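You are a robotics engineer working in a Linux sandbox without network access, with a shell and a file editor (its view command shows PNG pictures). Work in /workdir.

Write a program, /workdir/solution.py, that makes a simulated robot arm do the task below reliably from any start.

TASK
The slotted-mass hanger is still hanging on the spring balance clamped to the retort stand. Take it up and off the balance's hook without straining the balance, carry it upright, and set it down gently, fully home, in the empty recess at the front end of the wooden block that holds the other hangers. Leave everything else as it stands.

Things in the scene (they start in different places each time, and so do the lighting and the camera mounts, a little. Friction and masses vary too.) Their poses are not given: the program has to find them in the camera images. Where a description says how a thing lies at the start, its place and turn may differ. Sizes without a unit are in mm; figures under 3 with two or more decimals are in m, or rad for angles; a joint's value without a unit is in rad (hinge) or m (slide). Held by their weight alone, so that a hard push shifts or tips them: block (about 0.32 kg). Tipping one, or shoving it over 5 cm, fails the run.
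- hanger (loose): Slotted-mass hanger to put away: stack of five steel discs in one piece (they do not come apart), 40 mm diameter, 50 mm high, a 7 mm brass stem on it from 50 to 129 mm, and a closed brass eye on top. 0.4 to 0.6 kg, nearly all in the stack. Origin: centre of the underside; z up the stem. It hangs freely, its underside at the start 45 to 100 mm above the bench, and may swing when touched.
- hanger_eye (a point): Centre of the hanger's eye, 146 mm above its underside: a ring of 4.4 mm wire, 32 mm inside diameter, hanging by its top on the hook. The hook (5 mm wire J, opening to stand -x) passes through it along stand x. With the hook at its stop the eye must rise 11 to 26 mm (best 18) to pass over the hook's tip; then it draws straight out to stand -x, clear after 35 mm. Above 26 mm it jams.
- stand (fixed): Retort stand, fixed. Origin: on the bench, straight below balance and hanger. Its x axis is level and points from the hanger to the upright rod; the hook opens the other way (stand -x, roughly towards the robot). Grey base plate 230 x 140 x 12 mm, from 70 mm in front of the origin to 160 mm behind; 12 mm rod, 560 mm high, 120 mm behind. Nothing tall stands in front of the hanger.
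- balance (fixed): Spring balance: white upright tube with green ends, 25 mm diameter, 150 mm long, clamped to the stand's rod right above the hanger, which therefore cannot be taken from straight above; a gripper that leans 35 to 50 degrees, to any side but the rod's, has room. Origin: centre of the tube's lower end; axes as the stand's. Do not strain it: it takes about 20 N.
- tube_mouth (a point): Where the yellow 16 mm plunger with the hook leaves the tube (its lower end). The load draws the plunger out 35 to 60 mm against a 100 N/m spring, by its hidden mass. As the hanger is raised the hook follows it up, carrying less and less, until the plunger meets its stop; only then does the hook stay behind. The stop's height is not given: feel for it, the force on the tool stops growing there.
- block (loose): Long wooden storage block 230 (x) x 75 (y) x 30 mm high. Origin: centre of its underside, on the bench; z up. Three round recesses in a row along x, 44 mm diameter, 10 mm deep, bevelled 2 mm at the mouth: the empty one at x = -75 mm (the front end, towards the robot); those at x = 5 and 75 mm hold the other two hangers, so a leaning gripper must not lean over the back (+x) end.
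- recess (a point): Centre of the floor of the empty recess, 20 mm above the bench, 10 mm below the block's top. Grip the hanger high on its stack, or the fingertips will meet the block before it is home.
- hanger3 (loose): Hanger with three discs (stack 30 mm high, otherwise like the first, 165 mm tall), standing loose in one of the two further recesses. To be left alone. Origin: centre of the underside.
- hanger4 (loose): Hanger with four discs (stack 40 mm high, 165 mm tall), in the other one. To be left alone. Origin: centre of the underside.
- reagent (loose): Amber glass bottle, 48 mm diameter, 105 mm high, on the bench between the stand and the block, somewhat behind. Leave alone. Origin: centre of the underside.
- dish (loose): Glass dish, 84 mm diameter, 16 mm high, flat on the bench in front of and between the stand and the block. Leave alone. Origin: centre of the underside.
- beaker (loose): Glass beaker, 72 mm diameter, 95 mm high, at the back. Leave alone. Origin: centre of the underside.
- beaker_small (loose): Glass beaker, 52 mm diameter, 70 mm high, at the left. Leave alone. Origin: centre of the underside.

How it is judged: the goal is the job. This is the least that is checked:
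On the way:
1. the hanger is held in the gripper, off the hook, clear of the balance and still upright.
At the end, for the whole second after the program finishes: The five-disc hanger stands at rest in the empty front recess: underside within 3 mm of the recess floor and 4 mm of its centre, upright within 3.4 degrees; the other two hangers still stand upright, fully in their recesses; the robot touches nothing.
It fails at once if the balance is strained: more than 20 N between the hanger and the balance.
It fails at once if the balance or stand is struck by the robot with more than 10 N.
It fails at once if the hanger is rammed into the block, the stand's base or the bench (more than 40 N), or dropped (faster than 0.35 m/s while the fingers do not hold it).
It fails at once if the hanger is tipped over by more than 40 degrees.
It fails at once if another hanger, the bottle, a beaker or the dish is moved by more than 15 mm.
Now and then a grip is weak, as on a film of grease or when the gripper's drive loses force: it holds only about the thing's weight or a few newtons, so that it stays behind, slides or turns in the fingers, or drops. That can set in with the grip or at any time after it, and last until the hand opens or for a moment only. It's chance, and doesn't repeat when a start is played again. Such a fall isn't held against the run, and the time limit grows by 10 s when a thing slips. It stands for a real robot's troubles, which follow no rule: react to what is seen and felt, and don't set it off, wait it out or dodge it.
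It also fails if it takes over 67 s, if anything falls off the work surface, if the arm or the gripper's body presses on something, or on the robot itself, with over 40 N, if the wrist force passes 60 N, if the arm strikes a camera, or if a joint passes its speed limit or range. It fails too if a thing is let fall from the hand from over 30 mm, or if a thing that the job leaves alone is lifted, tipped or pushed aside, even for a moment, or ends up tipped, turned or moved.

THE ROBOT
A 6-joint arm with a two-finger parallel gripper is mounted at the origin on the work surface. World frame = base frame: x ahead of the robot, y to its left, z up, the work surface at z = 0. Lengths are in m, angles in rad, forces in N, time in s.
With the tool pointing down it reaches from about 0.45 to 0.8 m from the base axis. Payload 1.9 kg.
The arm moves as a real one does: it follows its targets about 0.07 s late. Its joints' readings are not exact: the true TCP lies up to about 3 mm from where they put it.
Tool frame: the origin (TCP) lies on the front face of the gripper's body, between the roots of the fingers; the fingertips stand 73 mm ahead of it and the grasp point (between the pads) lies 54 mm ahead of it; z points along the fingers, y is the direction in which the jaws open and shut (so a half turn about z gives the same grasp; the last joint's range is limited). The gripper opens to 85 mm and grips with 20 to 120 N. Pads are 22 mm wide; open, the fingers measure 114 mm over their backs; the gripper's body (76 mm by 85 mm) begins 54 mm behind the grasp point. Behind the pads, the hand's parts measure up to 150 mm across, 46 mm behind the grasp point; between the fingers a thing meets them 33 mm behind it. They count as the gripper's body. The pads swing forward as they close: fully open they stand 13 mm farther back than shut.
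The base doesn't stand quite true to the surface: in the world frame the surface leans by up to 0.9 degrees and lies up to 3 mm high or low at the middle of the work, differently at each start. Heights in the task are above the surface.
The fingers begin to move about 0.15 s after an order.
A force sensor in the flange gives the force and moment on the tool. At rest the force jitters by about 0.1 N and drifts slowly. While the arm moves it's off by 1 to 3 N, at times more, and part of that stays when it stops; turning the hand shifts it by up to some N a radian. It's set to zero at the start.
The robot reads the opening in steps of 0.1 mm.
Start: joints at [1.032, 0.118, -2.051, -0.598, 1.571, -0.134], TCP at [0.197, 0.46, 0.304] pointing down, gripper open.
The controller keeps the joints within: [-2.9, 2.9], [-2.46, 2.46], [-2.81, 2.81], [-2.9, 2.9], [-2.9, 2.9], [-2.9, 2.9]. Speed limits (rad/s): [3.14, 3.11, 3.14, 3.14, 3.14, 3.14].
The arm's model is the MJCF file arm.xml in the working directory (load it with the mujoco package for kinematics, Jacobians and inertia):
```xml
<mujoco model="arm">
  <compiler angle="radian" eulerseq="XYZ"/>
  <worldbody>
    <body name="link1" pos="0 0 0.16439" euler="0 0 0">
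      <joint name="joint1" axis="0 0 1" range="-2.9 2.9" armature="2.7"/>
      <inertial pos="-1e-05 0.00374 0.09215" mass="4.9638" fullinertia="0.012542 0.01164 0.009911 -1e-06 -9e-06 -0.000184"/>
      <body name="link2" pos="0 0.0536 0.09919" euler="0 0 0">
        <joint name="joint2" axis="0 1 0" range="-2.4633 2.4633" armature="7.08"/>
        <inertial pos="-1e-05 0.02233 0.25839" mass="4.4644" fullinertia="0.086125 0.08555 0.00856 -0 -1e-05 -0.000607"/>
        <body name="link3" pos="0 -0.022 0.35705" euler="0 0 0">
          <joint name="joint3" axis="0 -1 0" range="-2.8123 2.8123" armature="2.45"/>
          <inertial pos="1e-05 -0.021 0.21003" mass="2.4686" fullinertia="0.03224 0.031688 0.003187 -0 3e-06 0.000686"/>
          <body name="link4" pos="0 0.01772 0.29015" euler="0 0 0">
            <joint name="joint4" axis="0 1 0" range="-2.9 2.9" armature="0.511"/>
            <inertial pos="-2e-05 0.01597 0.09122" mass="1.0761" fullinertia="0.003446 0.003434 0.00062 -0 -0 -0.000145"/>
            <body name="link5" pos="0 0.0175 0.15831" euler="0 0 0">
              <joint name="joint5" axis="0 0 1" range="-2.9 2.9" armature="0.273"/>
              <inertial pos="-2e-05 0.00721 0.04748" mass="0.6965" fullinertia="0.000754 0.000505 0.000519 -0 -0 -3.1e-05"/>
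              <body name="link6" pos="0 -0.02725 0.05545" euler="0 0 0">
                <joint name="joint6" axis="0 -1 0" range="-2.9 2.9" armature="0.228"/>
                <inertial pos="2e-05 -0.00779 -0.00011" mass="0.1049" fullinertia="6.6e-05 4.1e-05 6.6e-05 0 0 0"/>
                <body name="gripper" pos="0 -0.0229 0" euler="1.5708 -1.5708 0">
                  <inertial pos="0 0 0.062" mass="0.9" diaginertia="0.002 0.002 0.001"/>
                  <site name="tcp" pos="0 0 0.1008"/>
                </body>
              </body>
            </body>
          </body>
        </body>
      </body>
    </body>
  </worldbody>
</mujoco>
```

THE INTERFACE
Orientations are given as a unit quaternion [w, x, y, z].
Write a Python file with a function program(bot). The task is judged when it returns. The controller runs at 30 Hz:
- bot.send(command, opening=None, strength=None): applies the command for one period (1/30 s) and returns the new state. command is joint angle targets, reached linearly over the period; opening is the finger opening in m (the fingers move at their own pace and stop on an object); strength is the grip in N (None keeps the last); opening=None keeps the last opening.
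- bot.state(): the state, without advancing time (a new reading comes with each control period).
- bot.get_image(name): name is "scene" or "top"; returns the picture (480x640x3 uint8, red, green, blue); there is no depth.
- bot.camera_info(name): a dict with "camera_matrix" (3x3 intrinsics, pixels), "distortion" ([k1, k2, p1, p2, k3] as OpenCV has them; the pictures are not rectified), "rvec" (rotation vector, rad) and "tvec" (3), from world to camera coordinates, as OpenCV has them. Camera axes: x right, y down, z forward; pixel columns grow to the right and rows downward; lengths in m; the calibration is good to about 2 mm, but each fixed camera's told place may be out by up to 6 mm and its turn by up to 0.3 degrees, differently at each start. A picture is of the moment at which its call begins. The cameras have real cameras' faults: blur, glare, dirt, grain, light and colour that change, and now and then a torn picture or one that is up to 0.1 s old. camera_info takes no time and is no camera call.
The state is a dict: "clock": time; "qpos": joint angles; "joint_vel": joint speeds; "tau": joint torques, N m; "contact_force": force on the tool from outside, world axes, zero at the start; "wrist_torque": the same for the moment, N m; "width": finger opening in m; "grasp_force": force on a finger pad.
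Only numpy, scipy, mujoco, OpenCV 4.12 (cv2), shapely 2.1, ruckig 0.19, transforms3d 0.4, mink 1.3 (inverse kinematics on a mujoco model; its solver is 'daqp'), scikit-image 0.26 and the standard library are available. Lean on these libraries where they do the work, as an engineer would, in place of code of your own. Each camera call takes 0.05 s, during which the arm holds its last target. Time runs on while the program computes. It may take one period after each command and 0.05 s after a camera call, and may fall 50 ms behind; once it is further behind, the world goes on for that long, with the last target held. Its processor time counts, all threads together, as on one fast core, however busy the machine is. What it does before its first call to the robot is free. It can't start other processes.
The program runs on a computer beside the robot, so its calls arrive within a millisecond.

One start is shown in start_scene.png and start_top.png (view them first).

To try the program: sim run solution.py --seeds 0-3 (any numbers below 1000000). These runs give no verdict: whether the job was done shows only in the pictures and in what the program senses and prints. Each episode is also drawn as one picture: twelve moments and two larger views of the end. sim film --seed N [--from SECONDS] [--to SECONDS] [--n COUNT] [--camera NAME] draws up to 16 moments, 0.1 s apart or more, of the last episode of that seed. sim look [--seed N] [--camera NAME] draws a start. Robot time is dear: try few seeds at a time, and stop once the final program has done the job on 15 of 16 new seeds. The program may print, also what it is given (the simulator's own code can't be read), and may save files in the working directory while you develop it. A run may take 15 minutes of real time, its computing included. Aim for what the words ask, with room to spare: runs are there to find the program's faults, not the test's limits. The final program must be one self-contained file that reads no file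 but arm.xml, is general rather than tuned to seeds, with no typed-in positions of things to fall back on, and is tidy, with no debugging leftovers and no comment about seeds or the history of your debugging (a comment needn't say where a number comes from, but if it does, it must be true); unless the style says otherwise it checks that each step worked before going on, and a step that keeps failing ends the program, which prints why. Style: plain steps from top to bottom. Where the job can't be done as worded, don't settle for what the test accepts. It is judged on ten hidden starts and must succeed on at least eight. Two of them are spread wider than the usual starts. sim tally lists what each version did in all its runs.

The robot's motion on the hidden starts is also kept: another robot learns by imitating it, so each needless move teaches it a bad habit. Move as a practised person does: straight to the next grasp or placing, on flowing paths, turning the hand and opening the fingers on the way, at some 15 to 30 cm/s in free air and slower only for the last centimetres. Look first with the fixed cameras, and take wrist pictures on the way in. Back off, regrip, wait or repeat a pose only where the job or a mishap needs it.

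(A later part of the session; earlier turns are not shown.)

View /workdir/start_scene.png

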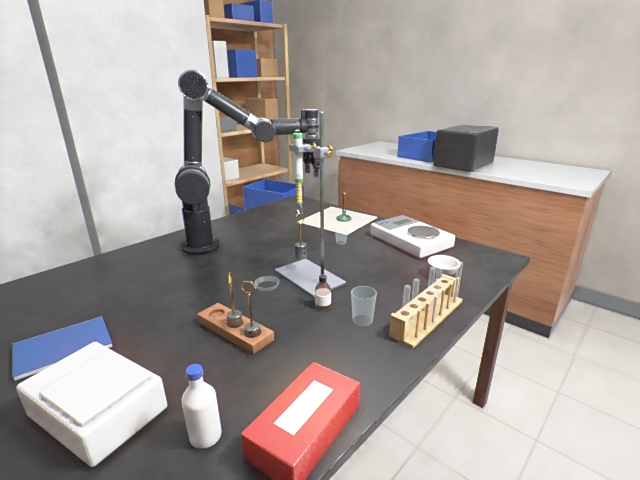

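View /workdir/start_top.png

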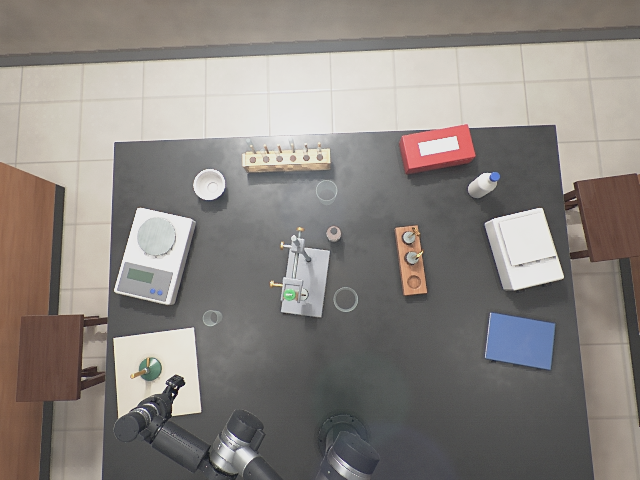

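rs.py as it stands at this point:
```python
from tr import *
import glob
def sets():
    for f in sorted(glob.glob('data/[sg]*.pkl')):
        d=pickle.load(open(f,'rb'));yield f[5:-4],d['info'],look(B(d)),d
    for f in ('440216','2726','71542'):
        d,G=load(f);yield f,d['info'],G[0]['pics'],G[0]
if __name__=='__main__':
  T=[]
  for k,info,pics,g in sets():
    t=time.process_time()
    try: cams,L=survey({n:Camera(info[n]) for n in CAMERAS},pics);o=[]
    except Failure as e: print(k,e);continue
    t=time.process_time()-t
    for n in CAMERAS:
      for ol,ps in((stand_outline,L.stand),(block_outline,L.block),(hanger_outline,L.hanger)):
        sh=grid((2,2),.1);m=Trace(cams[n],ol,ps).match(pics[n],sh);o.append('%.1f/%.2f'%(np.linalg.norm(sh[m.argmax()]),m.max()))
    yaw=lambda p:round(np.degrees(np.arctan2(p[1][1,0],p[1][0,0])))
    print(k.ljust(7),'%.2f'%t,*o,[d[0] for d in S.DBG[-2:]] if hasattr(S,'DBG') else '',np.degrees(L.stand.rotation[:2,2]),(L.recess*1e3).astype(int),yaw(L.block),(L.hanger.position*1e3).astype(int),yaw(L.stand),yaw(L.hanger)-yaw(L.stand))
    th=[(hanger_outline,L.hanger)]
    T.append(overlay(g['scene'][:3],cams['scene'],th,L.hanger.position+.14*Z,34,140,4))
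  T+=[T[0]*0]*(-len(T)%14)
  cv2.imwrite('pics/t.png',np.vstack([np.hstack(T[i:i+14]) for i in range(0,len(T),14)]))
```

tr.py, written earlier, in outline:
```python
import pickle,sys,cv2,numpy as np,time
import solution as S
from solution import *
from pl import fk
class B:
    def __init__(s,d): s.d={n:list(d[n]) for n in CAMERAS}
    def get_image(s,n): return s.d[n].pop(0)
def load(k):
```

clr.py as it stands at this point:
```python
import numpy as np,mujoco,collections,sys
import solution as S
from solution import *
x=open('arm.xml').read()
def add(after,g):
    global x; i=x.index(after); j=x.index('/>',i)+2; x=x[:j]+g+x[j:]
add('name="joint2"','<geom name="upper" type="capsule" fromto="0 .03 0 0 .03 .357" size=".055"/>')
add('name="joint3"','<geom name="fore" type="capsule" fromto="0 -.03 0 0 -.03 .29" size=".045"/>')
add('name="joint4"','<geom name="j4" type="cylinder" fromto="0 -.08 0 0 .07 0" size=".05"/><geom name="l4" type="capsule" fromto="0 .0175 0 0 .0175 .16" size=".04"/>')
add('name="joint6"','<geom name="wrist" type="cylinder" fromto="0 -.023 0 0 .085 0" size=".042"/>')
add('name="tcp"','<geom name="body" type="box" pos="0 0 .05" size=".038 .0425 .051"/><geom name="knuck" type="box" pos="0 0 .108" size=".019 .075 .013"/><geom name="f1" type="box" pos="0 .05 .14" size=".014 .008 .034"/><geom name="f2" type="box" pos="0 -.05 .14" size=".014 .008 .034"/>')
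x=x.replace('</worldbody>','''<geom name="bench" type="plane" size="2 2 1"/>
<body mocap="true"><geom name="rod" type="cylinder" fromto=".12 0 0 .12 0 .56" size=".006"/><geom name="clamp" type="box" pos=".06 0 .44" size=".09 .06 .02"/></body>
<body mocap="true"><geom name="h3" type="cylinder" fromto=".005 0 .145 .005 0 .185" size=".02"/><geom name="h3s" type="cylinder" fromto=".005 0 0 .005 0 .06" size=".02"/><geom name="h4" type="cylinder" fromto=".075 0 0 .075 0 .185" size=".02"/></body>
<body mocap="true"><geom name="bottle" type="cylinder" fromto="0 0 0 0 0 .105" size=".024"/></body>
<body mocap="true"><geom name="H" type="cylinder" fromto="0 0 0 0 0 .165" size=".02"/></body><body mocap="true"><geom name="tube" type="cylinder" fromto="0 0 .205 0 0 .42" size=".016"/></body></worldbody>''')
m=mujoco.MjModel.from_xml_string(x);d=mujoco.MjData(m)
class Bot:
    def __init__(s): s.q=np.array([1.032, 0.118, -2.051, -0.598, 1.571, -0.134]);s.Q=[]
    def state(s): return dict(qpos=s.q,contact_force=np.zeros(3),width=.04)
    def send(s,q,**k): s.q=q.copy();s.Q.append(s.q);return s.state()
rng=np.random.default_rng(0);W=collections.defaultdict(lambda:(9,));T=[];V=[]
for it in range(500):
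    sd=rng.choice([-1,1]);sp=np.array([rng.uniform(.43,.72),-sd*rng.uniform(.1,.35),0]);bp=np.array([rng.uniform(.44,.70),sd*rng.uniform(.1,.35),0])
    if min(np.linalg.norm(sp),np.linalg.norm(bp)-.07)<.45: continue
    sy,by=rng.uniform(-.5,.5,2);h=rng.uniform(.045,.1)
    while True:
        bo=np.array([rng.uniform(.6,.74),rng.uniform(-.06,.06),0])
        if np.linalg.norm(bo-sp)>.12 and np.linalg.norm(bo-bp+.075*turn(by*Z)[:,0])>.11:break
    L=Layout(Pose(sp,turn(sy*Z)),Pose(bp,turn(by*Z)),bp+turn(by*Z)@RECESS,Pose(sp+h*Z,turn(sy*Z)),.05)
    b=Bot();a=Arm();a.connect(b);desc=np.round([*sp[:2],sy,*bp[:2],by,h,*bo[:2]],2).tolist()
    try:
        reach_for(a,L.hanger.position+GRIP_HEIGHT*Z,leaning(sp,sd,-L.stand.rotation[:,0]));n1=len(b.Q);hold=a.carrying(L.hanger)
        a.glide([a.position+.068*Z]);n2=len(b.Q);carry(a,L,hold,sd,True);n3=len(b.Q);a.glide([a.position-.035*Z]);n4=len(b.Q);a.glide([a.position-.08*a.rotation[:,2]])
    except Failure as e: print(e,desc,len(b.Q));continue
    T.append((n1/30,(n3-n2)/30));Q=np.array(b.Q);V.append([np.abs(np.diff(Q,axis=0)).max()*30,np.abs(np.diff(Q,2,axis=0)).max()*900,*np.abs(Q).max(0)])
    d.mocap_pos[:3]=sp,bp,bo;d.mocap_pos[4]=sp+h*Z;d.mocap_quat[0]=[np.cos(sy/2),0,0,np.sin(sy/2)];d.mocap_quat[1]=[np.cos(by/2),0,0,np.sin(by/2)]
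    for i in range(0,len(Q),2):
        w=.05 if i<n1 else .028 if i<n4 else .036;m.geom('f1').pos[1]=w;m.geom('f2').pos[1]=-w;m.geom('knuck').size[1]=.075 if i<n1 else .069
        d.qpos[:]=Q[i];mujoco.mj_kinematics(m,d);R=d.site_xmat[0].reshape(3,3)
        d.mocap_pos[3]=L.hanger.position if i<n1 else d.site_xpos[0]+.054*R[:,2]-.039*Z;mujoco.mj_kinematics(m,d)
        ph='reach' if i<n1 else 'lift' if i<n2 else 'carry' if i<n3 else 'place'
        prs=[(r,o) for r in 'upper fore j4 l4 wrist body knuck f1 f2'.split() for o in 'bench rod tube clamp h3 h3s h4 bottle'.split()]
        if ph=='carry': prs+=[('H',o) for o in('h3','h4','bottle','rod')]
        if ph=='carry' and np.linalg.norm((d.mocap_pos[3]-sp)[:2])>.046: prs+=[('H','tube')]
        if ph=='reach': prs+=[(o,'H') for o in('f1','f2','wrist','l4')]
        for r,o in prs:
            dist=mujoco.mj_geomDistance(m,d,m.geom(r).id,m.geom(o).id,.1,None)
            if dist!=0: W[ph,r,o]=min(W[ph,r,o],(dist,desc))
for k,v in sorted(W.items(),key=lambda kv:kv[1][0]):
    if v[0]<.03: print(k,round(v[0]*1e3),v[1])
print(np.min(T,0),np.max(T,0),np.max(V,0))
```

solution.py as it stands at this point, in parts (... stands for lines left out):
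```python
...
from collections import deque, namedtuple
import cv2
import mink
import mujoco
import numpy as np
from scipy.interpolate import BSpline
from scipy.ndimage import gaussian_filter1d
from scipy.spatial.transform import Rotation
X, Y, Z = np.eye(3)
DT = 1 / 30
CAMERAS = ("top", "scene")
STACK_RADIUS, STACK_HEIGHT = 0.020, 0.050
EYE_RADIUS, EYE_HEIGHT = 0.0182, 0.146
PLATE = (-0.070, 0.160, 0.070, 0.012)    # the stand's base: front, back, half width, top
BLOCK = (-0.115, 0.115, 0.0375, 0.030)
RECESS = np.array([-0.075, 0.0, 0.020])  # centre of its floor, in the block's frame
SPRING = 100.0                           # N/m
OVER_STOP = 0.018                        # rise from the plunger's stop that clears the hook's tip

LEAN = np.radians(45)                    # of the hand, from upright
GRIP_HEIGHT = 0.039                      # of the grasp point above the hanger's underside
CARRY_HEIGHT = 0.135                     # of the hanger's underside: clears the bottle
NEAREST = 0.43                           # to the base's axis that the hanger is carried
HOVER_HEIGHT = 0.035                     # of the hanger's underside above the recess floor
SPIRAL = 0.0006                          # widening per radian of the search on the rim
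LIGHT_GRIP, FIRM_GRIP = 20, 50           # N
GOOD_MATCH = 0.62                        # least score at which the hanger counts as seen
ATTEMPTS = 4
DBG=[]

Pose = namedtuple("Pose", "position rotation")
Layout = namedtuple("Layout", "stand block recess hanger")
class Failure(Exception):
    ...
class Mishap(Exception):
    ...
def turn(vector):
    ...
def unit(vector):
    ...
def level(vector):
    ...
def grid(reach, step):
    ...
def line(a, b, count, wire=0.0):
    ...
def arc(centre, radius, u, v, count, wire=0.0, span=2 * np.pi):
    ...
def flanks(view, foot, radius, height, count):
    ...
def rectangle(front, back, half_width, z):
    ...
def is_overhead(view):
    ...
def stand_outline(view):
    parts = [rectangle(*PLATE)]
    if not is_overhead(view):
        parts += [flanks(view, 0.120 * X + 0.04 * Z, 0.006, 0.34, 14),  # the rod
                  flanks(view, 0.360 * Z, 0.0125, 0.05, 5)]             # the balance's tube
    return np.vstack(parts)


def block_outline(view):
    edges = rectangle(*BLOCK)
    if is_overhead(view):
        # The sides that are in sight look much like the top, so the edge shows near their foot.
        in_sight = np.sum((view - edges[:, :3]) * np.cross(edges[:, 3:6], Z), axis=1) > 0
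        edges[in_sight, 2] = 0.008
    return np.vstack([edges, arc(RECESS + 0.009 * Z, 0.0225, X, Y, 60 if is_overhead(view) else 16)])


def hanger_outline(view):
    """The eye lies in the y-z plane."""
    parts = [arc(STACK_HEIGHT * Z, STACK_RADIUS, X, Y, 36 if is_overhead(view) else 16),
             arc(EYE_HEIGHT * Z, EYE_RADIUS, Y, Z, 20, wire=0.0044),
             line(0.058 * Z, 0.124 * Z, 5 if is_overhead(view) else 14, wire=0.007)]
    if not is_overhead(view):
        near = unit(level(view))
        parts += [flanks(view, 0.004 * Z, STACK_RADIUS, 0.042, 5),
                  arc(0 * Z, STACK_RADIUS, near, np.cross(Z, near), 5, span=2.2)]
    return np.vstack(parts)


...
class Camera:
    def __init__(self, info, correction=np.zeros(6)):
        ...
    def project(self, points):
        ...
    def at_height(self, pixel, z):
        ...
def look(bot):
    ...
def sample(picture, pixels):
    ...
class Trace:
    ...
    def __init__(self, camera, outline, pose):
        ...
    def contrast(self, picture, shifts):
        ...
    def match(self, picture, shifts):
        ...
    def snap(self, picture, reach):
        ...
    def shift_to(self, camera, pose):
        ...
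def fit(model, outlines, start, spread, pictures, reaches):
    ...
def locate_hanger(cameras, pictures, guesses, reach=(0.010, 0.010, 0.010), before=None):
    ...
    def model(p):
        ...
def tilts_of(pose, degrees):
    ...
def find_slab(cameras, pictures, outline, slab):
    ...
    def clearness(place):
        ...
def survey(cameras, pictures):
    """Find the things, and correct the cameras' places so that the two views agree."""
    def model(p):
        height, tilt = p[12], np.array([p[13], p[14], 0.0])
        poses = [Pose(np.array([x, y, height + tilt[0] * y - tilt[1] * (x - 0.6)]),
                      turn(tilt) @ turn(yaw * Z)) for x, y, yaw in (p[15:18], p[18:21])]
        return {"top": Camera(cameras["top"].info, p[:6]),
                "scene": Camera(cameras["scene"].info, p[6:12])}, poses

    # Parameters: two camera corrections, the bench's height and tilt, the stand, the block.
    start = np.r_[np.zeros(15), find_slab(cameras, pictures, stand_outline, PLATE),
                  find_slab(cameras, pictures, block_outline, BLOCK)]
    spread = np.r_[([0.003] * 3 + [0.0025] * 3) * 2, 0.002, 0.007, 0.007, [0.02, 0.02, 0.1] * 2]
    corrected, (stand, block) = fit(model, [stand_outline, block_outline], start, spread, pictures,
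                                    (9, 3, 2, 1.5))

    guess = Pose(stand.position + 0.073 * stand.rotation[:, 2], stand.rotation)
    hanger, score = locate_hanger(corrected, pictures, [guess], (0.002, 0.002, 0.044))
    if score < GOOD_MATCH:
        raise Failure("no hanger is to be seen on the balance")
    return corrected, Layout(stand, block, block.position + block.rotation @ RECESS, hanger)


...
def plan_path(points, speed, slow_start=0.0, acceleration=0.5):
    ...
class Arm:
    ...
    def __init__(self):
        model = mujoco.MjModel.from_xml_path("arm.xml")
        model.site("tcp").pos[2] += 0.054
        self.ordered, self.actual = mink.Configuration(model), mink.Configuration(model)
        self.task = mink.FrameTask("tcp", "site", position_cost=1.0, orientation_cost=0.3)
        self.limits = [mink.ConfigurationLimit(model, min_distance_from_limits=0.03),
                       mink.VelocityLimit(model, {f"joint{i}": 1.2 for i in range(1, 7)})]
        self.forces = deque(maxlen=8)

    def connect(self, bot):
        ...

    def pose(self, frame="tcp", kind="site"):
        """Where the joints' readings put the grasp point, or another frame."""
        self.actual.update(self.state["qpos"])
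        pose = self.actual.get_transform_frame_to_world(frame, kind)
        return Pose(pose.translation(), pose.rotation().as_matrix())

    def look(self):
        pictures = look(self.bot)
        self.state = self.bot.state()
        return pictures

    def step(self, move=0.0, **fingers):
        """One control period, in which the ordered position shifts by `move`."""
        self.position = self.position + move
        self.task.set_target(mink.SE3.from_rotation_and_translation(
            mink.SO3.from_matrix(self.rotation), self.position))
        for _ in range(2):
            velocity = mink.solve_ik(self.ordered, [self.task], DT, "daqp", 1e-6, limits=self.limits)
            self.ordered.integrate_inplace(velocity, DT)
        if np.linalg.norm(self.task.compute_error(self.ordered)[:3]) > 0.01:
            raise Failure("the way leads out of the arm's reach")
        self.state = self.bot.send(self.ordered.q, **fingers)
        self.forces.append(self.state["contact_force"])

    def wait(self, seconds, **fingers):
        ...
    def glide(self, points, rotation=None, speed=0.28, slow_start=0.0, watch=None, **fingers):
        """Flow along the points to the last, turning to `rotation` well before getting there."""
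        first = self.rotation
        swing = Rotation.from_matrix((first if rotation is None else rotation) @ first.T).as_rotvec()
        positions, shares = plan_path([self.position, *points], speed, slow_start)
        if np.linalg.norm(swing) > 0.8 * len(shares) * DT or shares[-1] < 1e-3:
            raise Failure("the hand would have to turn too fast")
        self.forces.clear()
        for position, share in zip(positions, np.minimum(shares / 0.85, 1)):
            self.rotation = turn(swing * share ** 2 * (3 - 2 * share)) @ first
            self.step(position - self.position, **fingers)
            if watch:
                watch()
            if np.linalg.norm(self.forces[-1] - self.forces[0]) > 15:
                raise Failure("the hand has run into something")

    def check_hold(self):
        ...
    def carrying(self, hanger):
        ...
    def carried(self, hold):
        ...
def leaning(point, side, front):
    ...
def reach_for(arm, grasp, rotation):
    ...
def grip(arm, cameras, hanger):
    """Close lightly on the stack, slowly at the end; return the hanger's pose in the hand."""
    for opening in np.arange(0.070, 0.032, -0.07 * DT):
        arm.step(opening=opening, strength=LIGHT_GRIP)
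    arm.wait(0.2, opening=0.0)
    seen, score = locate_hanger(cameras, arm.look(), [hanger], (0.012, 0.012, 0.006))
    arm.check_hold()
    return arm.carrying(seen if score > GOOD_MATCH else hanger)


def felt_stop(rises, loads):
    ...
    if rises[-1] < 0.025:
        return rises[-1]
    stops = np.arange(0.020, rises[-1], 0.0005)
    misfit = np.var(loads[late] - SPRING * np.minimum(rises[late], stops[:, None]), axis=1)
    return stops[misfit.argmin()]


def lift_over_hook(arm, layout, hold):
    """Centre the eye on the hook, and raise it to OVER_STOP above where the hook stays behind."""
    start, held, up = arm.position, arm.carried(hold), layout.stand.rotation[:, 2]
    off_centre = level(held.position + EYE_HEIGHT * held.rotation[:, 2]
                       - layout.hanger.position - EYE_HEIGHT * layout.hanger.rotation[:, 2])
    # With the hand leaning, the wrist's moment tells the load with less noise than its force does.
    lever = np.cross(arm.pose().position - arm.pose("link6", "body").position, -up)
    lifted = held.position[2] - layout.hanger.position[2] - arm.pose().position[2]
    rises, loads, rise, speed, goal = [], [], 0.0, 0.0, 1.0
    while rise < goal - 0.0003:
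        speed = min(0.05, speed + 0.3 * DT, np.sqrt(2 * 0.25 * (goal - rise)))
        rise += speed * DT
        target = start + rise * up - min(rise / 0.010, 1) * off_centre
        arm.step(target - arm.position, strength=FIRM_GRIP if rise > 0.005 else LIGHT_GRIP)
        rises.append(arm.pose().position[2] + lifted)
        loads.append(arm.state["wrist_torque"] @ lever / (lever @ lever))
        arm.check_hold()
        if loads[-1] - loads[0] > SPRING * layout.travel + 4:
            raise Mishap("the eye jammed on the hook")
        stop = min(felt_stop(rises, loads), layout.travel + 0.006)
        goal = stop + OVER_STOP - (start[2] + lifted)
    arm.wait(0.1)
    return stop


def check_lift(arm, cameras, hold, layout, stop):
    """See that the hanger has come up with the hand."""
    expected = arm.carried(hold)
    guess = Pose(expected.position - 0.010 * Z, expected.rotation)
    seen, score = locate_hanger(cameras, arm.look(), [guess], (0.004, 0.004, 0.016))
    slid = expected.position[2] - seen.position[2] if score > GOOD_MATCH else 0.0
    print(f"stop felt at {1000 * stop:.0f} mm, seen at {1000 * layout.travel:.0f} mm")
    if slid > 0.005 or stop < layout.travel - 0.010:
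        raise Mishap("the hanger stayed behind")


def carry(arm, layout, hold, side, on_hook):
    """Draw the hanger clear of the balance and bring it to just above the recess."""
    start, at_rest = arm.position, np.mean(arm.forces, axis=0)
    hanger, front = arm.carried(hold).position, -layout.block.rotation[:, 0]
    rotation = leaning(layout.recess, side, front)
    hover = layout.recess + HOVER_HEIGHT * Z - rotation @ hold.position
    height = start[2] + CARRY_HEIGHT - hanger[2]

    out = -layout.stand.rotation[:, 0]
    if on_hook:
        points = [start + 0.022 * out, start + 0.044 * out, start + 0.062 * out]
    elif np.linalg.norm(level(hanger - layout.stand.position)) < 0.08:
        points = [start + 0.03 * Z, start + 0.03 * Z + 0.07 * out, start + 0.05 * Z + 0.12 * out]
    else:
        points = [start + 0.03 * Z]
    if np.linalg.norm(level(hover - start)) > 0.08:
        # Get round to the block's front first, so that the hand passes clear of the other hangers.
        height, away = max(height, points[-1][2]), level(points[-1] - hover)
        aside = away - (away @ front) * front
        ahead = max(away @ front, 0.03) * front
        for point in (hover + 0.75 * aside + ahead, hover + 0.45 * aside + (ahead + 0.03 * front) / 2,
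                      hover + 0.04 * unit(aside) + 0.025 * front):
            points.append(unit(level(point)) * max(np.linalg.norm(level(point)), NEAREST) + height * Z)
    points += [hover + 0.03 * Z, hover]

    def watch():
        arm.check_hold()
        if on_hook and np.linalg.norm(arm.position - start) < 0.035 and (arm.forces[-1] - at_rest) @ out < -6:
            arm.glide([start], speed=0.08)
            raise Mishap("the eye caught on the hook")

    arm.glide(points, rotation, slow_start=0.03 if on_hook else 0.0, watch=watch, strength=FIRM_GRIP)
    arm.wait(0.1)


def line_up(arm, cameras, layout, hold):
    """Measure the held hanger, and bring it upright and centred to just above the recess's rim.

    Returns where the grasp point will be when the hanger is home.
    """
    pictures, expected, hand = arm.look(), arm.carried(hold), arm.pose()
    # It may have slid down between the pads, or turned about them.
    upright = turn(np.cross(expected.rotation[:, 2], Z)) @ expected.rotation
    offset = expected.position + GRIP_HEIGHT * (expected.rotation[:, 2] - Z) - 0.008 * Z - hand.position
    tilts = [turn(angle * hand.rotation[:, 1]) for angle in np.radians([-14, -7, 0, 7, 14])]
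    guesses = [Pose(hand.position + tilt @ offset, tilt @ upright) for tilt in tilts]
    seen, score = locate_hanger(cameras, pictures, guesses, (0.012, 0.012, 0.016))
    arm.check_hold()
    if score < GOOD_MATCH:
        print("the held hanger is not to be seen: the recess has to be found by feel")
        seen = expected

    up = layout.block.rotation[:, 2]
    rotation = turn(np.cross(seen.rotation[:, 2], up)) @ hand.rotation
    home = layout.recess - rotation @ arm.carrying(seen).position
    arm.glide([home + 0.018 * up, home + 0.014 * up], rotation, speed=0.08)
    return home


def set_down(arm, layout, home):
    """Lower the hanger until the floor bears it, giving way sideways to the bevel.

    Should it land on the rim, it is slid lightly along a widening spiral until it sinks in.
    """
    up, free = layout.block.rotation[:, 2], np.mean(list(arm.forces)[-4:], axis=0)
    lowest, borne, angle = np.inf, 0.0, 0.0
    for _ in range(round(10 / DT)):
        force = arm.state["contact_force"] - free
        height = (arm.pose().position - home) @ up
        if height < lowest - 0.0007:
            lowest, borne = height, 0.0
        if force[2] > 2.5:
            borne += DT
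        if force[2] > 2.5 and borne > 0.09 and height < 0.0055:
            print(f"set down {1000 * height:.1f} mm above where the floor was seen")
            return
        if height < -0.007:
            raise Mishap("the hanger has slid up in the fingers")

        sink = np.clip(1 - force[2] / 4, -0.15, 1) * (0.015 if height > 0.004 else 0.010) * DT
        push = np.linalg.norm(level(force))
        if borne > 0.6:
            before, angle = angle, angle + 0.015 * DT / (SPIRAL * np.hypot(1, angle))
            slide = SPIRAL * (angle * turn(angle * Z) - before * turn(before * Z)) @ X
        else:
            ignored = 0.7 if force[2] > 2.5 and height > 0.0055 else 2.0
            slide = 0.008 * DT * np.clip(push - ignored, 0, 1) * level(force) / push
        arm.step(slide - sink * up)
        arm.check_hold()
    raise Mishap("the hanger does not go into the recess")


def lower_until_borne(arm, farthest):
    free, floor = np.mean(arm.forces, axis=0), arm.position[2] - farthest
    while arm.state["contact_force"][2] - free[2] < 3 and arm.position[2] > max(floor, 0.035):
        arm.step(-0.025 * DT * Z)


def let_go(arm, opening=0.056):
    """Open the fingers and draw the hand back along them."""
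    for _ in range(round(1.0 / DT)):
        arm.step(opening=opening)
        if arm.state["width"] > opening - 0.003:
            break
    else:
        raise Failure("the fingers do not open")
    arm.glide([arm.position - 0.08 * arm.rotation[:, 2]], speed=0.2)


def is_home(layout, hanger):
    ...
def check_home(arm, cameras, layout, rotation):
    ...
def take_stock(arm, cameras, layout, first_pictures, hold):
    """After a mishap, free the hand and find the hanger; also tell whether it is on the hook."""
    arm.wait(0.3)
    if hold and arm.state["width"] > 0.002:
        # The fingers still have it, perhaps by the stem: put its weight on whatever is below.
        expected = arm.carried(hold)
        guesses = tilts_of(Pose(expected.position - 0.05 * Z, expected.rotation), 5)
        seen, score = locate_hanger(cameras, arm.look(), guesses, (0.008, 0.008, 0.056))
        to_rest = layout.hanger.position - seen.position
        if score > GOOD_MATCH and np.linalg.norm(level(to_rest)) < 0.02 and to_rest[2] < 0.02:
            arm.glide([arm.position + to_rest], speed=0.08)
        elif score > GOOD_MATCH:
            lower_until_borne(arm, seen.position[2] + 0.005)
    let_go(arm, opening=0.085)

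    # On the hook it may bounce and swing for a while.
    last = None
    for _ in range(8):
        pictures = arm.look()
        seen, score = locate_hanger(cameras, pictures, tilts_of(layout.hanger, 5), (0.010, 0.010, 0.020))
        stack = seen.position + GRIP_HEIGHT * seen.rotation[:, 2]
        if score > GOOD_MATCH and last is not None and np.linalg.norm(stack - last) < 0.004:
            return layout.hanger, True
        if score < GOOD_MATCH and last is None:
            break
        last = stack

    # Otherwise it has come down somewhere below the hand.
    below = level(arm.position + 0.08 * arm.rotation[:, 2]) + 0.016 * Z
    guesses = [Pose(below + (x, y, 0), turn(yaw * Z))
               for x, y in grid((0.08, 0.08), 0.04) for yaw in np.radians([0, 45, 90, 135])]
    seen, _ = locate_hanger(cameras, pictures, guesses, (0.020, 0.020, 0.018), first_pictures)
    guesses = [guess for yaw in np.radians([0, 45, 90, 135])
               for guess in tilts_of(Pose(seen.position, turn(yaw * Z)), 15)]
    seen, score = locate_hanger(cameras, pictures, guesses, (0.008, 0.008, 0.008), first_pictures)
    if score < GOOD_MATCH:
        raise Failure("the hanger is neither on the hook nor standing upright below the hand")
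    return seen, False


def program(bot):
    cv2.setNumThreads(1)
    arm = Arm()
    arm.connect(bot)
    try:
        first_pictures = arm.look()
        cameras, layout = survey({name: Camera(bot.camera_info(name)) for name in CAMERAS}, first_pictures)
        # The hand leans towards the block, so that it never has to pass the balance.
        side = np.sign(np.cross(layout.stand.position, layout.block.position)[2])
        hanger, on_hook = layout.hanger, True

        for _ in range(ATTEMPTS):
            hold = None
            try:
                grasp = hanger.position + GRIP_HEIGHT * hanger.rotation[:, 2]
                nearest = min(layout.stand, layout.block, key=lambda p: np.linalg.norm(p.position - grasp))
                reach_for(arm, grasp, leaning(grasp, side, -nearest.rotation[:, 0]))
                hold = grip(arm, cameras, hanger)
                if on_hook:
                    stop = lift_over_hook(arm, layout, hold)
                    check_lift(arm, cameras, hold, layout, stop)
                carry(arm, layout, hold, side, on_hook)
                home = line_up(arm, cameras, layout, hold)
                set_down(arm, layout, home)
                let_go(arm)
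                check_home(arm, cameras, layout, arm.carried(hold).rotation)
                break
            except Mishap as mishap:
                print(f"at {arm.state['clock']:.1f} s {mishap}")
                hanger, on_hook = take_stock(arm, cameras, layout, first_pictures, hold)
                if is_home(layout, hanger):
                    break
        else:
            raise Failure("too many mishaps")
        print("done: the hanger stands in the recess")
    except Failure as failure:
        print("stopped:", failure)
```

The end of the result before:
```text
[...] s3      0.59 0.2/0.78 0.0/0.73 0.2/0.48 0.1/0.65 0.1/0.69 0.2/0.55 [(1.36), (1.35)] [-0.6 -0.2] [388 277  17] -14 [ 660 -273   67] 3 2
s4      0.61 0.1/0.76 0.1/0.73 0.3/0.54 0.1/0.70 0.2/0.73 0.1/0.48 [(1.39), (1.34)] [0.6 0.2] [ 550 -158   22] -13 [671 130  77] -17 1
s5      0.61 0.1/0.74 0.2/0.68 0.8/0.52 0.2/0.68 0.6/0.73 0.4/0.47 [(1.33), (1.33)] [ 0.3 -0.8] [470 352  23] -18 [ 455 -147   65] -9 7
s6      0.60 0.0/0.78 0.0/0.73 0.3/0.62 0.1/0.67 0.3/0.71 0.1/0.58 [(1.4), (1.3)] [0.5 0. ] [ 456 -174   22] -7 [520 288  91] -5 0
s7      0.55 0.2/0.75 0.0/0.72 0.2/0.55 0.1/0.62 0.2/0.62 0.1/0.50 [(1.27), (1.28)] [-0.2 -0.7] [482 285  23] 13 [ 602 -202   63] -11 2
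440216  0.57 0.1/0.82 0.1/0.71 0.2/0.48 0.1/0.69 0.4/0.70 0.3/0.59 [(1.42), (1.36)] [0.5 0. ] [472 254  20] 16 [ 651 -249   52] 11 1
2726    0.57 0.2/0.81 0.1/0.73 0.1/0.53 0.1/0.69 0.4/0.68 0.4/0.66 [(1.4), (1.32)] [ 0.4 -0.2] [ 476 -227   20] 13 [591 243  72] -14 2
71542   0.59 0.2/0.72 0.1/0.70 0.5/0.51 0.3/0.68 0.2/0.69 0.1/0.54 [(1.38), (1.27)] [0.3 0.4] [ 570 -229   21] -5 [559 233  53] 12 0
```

```bash
cd /workdir; cat > r2.py <<'E'
from rs import *
T=[];U=[];mg=[]
for k,info,pics,g in sets():
    cams,L=survey({n:Camera(info[n]) for n in CAMERAS},pics)
    for d in S.DBG[-2:]: mg.append([float(x) for x in d[:-1]])
    if k in('g181550','g248523','g406756','g544298','g484182','g200950'): T.append(overlay(g['scene'][:3],cams['scene'],[(block_outline,L.block)],L.block.position+.03*Z,78,56,8))
    if L.recess[1]>0:
        im=overlay(g['top'][:3],cams['top'],[],L.recess+[-.06,.06,0],110,110,2)
        U.append(cv2.normalize(im,None,0,400,cv2.NORM_MINMAX))
print(*mg[:16],sep='\n')
U+=[U[0]*0]*(-len(U)%8)
a=np.vstack([np.hstack(T[:3]),np.hstack(T[3:])]);b=np.vstack([np.hstack(U[i:i+8]) for i in range(0,len(U),8)])
cv2.imwrite('pics/t.png',np.vstack([a,np.pad(b,((0,0),(0,a.shape[1]-b.shape[1]),(0,0)))]))
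E
python r2.py
```

View /workdir/pics/t.png

```text
[1.3200000524520874, 1.0299999713897705, 1.0, 0.8500000238418579, 0.8500000238418579, 0.8100000023841858, 0.800000011920929, 0.7300000190734863, 0.7300000190734863, 0.6800000071525574]
[1.2899999618530273, 1.1200000047683716, 1.0399999618530273, 0.7799999713897705, 0.75, 0.5099999904632568, 0.38999998569488525, 0.38999998569488525, 0.3400000035762787, 0.3199999928474426]
[1.4299999475479126, 1.159999966621399, 0.9700000286102295, 0.949999988079071, 0.8500000238418579, 0.8299999833106995, 0.699999988079071, 0.6800000071525574, 0.6200000047683716, 0.47999998927116394]
[1.159999966621399, 1.0299999713897705, 0.9900000095367432, 0.75, 0.7300000190734863, 0.7099999785423279, 0.7099999785423279, 0.5600000023841858, 0.5600000023841858, 0.5099999904632568]
[1.1299999952316284, 1.1299999952316284, 0.8999999761581421, 0.5699999928474426, 0.5600000023841858, 0.5600000023841858, 0.5400000214576721, 0.47999998927116394, 0.47999998927116394, 0.47999998927116394]
[1.2300000190734863, 1.2000000476837158, 1.1399999856948853, 1.090000033378601, 0.550000011920929, 0.5199999809265137, 0.3400000035762787, 0.3100000023841858, 0.2800000011920929, 0.25999999046325684]
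[1.2400000095367432, 0.949999988079071, 0.8600000143051147, 0.8500000238418579, 0.8500000238418579, 0.7400000095367432, 0.7099999785423279, 0.6600000262260437, 0.550000011920929, 0.49000000953674316]
[1.149999976158142, 1.1100000143051147, 0.9900000095367432, 0.9599999785423279, 0.8500000238418579, 0.699999988079071, 0.38999998569488525, 0.33000001311302185, 0.3100000023841858, 0.2800000011920929]
[1.340000033378601, 1.1399999856948853, 0.8999999761581421, 0.8899999856948853, 0.8399999737739563, 0.7799999713897705, 0.7400000095367432, 0.7300000190734863, 0.7099999785423279, 0.5]
[1.2899999618530273, 1.1200000047683716, 1.1200000047683716, 0.8399999737739563, 0.8100000023841858, 0.7599999904632568, 0.3799999952316284, 0.3100000023841858, 0.27000001072883606, 0.25999999046325684]
[1.409999966621399, 1.1699999570846558, 1.0299999713897705, 0.949999988079071, 0.7699999809265137, 0.7400000095367432, 0.6800000071525574, 0.6600000262260437, 0.6499999761581421, 0.4399999976158142]
[1.3799999952316284, 1.2100000381469727, 1.190000057220459, 0.8199999928474426, 0.7900000214576721, 0.7699999809265137, 0.699999988079071, 0.6299999952316284, 0.25, 0.25]
[1.409999966621399, 1.1200000047683716, 1.0299999713897705, 1.0099999904632568, 0.8600000143051147, 0.8299999833106995, 0.800000011920929, 0.7699999809265137, 0.7300000190734863, 0.550000011920929]
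[1.2899999618530273, 1.2100000381469727, 1.0700000524520874, 0.7799999713897705, 0.7300000190734863, 0.7300000190734863, 0.6700000166893005, 0.4000000059604645, 0.3100000023841858, 0.25999999046325684]
[1.100000023841858, 0.9599999785423279, 0.6499999761581421, 0.6299999952316284, 0.6200000047683716, 0.6100000143051147, 0.5799999833106995, 0.5799999833106995, 0.5699999928474426, 0.47999998927116394]
[1.159999966621399, 0.9399999976158142, 0.9200000166893005, 0.8199999928474426, 0.800000011920929, 0.699999988079071, 0.6600000262260437, 0.3400000035762787, 0.28999999165534973, 0.2800000011920929]
```

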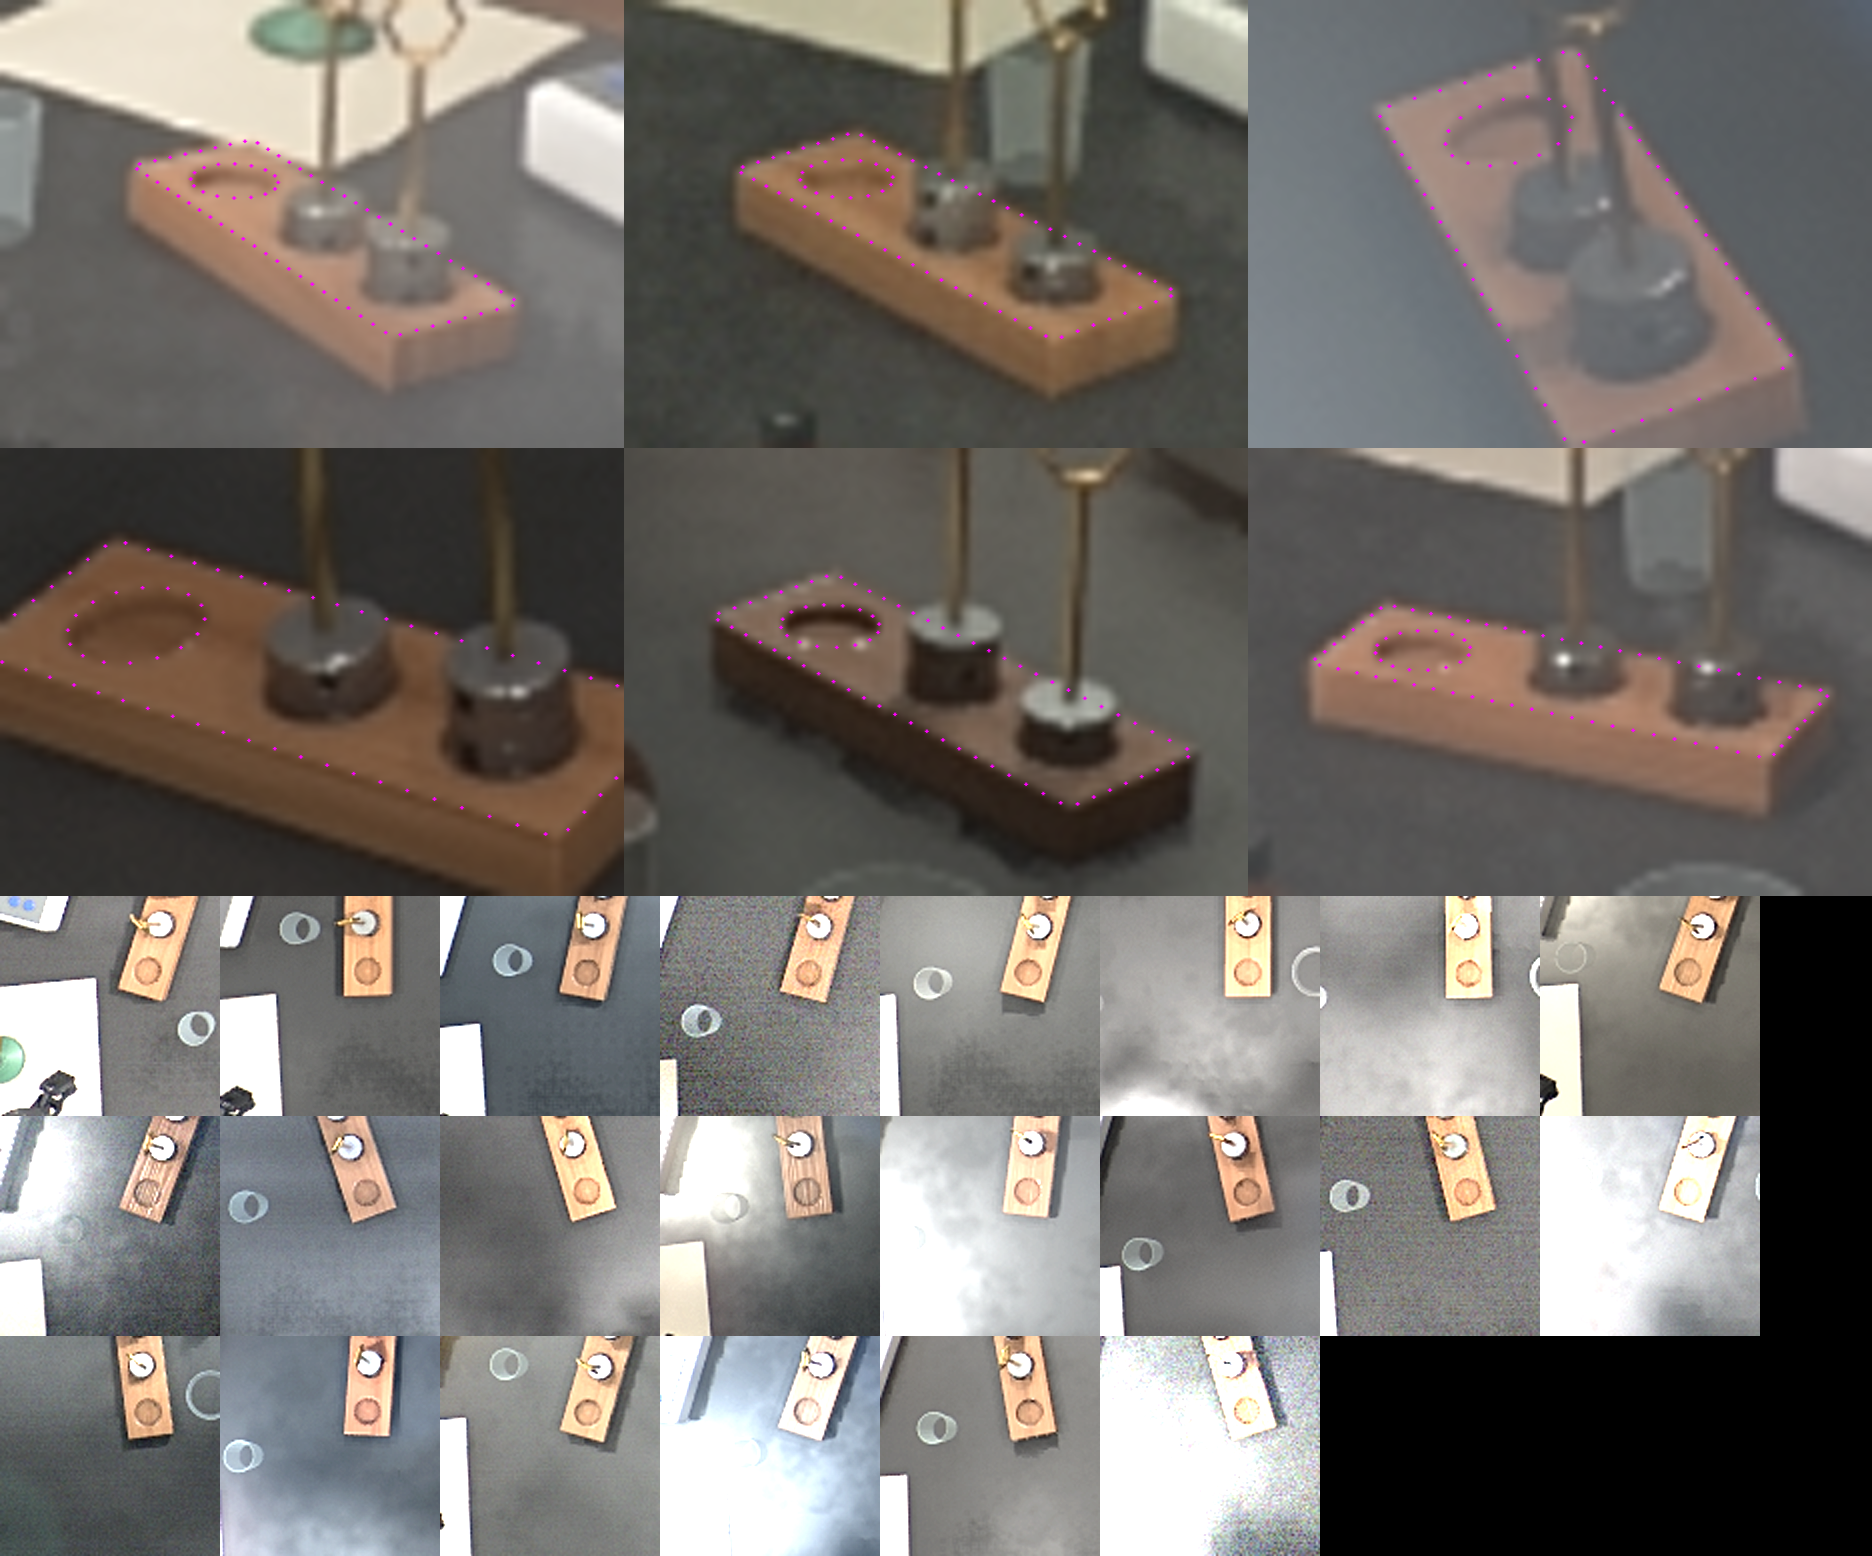

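```bash
cd /workdir; python - <<'E'
s=open('solution.py').read()
import re
s=re.sub(r"    DBG.append.*\n","",s).replace("DBG=[]\n","")
a=s.index("def block_outline");b=s.index("def hanger_outline")
s=s[:a]+'''def block_outline(view):
    edges = rectangle(*BLOCK)
    in_sight = np.sum((view - edges[:, :3]) * np.cross(edges[:, 3:6], Z), axis=1) > 0
    feet = edges[in_sight]  # of the sides that face the camera
    rim = arc(RECESS + 0.009 * Z, 0.0225, X, Y, 60 if is_overhead(view) else 16)
    if is_overhead(view):
        feet[:, 2] = 0.008  # these sides look much like the top, so the edge shows low down
        return np.vstack([edges[~in_sight], feet, rim])
    feet[:, 2] = 0.0
    return np.vstack([edges, feet[::2], rim])


'''+s[b:]
s=s.replace("SPIRAL = 0.0006                          # widening per radian of the search on the rim\n","")
s=s.replace('''> SPRING * layout.travel + 4:
            raise Mishap("the eye jammed on the hook")
        stop = min(felt_stop(rises, loads), layout.travel + 0.006)
''','''> SPRING * stop + 4 or stop > 0.068:
            raise Mishap("the eye jammed on the hook")
''').replace('''        arm.check_hold()
        if loads[-1]''','''        arm.check_hold()
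        stop = felt_stop(rises, loads)
        if loads[-1]''')
s=s.replace('''    arm.wait(0.1)
    return stop
''','''    print(f"the hook's stop was felt after {1000 * stop:.0f} mm")
    if stop < 0.028:
        raise Mishap("the hand bears too little of the hanger's weight")
    arm.wait(0.1)
''')
a=s.index("def check_lift");b=s.index("def carry")
s=s[:a]+'''def check_lift(arm, cameras, hold):
    """See that the hanger has come up with the hand."""
    expected = arm.carried(hold)
    guess = Pose(expected.position - 0.010 * Z, expected.rotation)
    seen, score = locate_hanger(cameras, arm.look(), [guess], (0.004, 0.004, 0.016))
    arm.check_hold()
    if score > GOOD_MATCH and expected.position[2] - seen.position[2] > 0.005:
        raise Mishap("the hanger stayed behind")


'''+s[b:]
s=s.replace('''                    stop = lift_over_hook(arm, layout, hold)
                    check_lift(arm, cameras, hold, layout, stop)''','''                    lift_over_hook(arm, layout, hold)
                    check_lift(arm, cameras, hold)''')
a=s.index("def set_down(");b=s.index("def let_go")
s=s[:a]+'''def lower_until_borne(arm, floor, speed):
    """Go down until something bears the hanger, giving way to any push from the side.

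    `floor` is the grasp point's height when that is expected. Returns the force and moment met.
    """
    free = arm.wrench()
    while arm.position[2] > floor - 0.008:
        force = (arm.wrench(1) - free)[:3]
        if force[2] > 2.5:
            arm.wait(0.1)
            if (arm.wrench(2) - free)[2] > 2.5:
                break
        push = np.linalg.norm(level(force))
        give = 0.006 * np.clip(push - 1.5, 0, 1) * level(force) / push
        arm.step((give - (speed if arm.position[2] > floor + 0.003 else 0.010) * Z) * DT)
    return np.split(arm.wrench(2) - free, 2)


def set_down(arm, cameras, layout, hold, home):
    """Lower the hanger into the recess. If it meets the rim, ease it away from there."""
    for _ in range(6):
        force, moment = lower_until_borne(arm, home[2], speed=0.015)
        arm.check_hold()
        height = arm.pose().position[2] - home[2]
        if force[2] < 2:
            raise Mishap("the floor of the recess was not felt")
        if height < 0.0055:
            print(f"set down {1000 * height:.1f} mm above where the floor was seen")
            return
        # It is home all the same if it has slid down in the fingers.
        guess = Pose(layout.recess + 0.005 * Z, arm.carried(hold).rotation)
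        seen, score = locate_hanger(cameras, arm.look(), [guess])
        if score > GOOD_MATCH and is_home(layout, seen):
            return
        # The force's line of action, at the height of the rim, tells which side overhangs.
        touch = arm.wrist() + np.cross(force, moment) / (force @ force)
        touch += force * (layout.recess[2] + 0.010 - touch[2]) / force[2]
        away = unit(level(arm.pose().position - touch))
        print(f"the hanger met the rim {1000 * height:.1f} mm up; easing it towards", np.round(away[:2], 1))
        above = arm.position + 0.003 * Z
        arm.glide([above, above + 0.003 * away], speed=0.03)
    raise Mishap("the hanger does not go into the recess")


'''+s[b:]
s=s.replace("set_down(arm, layout, home)","set_down(arm, cameras, layout, hold, home)")
s=s.replace("lower_until_borne(arm, seen.position[2] + 0.005)","lower_until_borne(arm, max(arm.position[2] - seen.position[2], GRIP_HEIGHT), speed=0.025)")
s=s.replace("self.forces = deque(maxlen=8)","self.wrenches = deque(maxlen=8)")
s=s.replace('self.forces.append(self.state["contact_force"])','self.wrenches.append(np.r_[self.state["contact_force"], self.state["wrist_torque"]])')
s=s.replace("self.forces.clear()","self.wrenches.clear()").replace("np.linalg.norm(self.forces[-1] - self.forces[0]) > 15","np.linalg.norm((self.wrenches[-1] - self.wrenches[0])[:3]) > 15")
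s=s.replace("np.mean(arm.forces, axis=0)","arm.wrench()").replace("(arm.forces[-1] - at_rest) @ out","(arm.wrench(1) - at_rest)[:3] @ out")
s=s.replace('''    def look(self):
''','''    def wrist(self):
        """The point about which the sensor's moment is taken."""
        return self.pose("link6", "body").position

    def wrench(self, periods=4):
        """Force and moment on the tool, averaged over the last few periods."""
        return np.mean(list(self.wrenches)[-periods:], axis=0)

    def look(self):
''').replace('arm.pose("link6", "body").position, -up','arm.wrist(), -up')
s=s.replace('''    if score < GOOD_MATCH:
        raise Failure("no hanger is''','''    if score < 0.75 * GOOD_MATCH:
        raise Failure("no hanger is''')
open('solution.py','w').write(s)
s=open('clr.py').read()
s=s.replace(",turn(sy*Z)),.05)",",turn(sy*Z)))").replace("contact_force=np.zeros(3)","contact_force=np.zeros(3),wrist_torque=np.zeros(3)").replace("rng.uniform(.43,.72),-sd*rng.uniform(.1,.35)","rng.uniform(.40,.72),-sd*rng.uniform(.08,.43)").replace("rng.uniform(.44,.70),sd*rng.uniform(.1,.35)","rng.uniform(.43,.68),sd*rng.uniform(.09,.42)").replace("np.linalg.norm(bp)-.07)<.45","np.linalg.norm(bp)-.055)<.44").replace("-.5,.5,2","-.45,.45,2")
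open('clr.py','w').write(s)
E
python clr.py | head -24;  OMP_NUM_THREADS=1 python rs.py | cut -c1-130 | awk 'NR%3==2'; python - <<'E'
from tr import *
for k in('238444','481151','319839','70147','336516','301509','84268','268917','2726'):
    d,G=load(k);cams,L=survey({n:Camera(d['info'][n]) for n in CAMERAS},G[0]['pics'])
    o=[]
    for g in(G[-2],G[-1]):
        p,R=fk(g['st']['qpos']);R0=fk(G[1]['st']['qpos'])[1]
        h,sc=locate_hanger(cams,g['pics'],[Pose(L.recess if g is G[-1] else p-.039*Z,R@R0.T@L.hanger.rotation)])
        rr=np.arange(.017,.023,.0002);o.append(rr[np.argmax([Trace(cams['top'],lambda v:arc(.05*Z,r,X,Y,36),h).match(g['pics']['top'],grid((1,1),.2)).max() for r in rr])]*1e3)
    print(k,np.array(o))
E
```

```text
Traceback (most recent call last):
  File "/workdir/clr.py", line 2, in <module>
    import solution as S
  File "/workdir/solution.py", line 537
    def carried(self, hold):
                            ^
IndentationError: unindent does not match any outer indentation level
Traceback (most recent call last):
  File "/workdir/rs.py", line 1, in <module>
    from tr import *
  File "/workdir/tr.py", line 2, in <module>
    import solution as S
  File "/workdir/solution.py", line 537
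    def carried(self, hold):
                            ^
IndentationError: unindent does not match any outer indentation level
Traceback (most recent call last):
  File "<stdin>", line 1, in <module>
  File "/workdir/tr.py", line 2, in <module>
    import solution as S
  File "/workdir/solution.py", line 537
    def carried(self, hold):
                            ^
IndentationError: unindent does not match any outer indentation level
```

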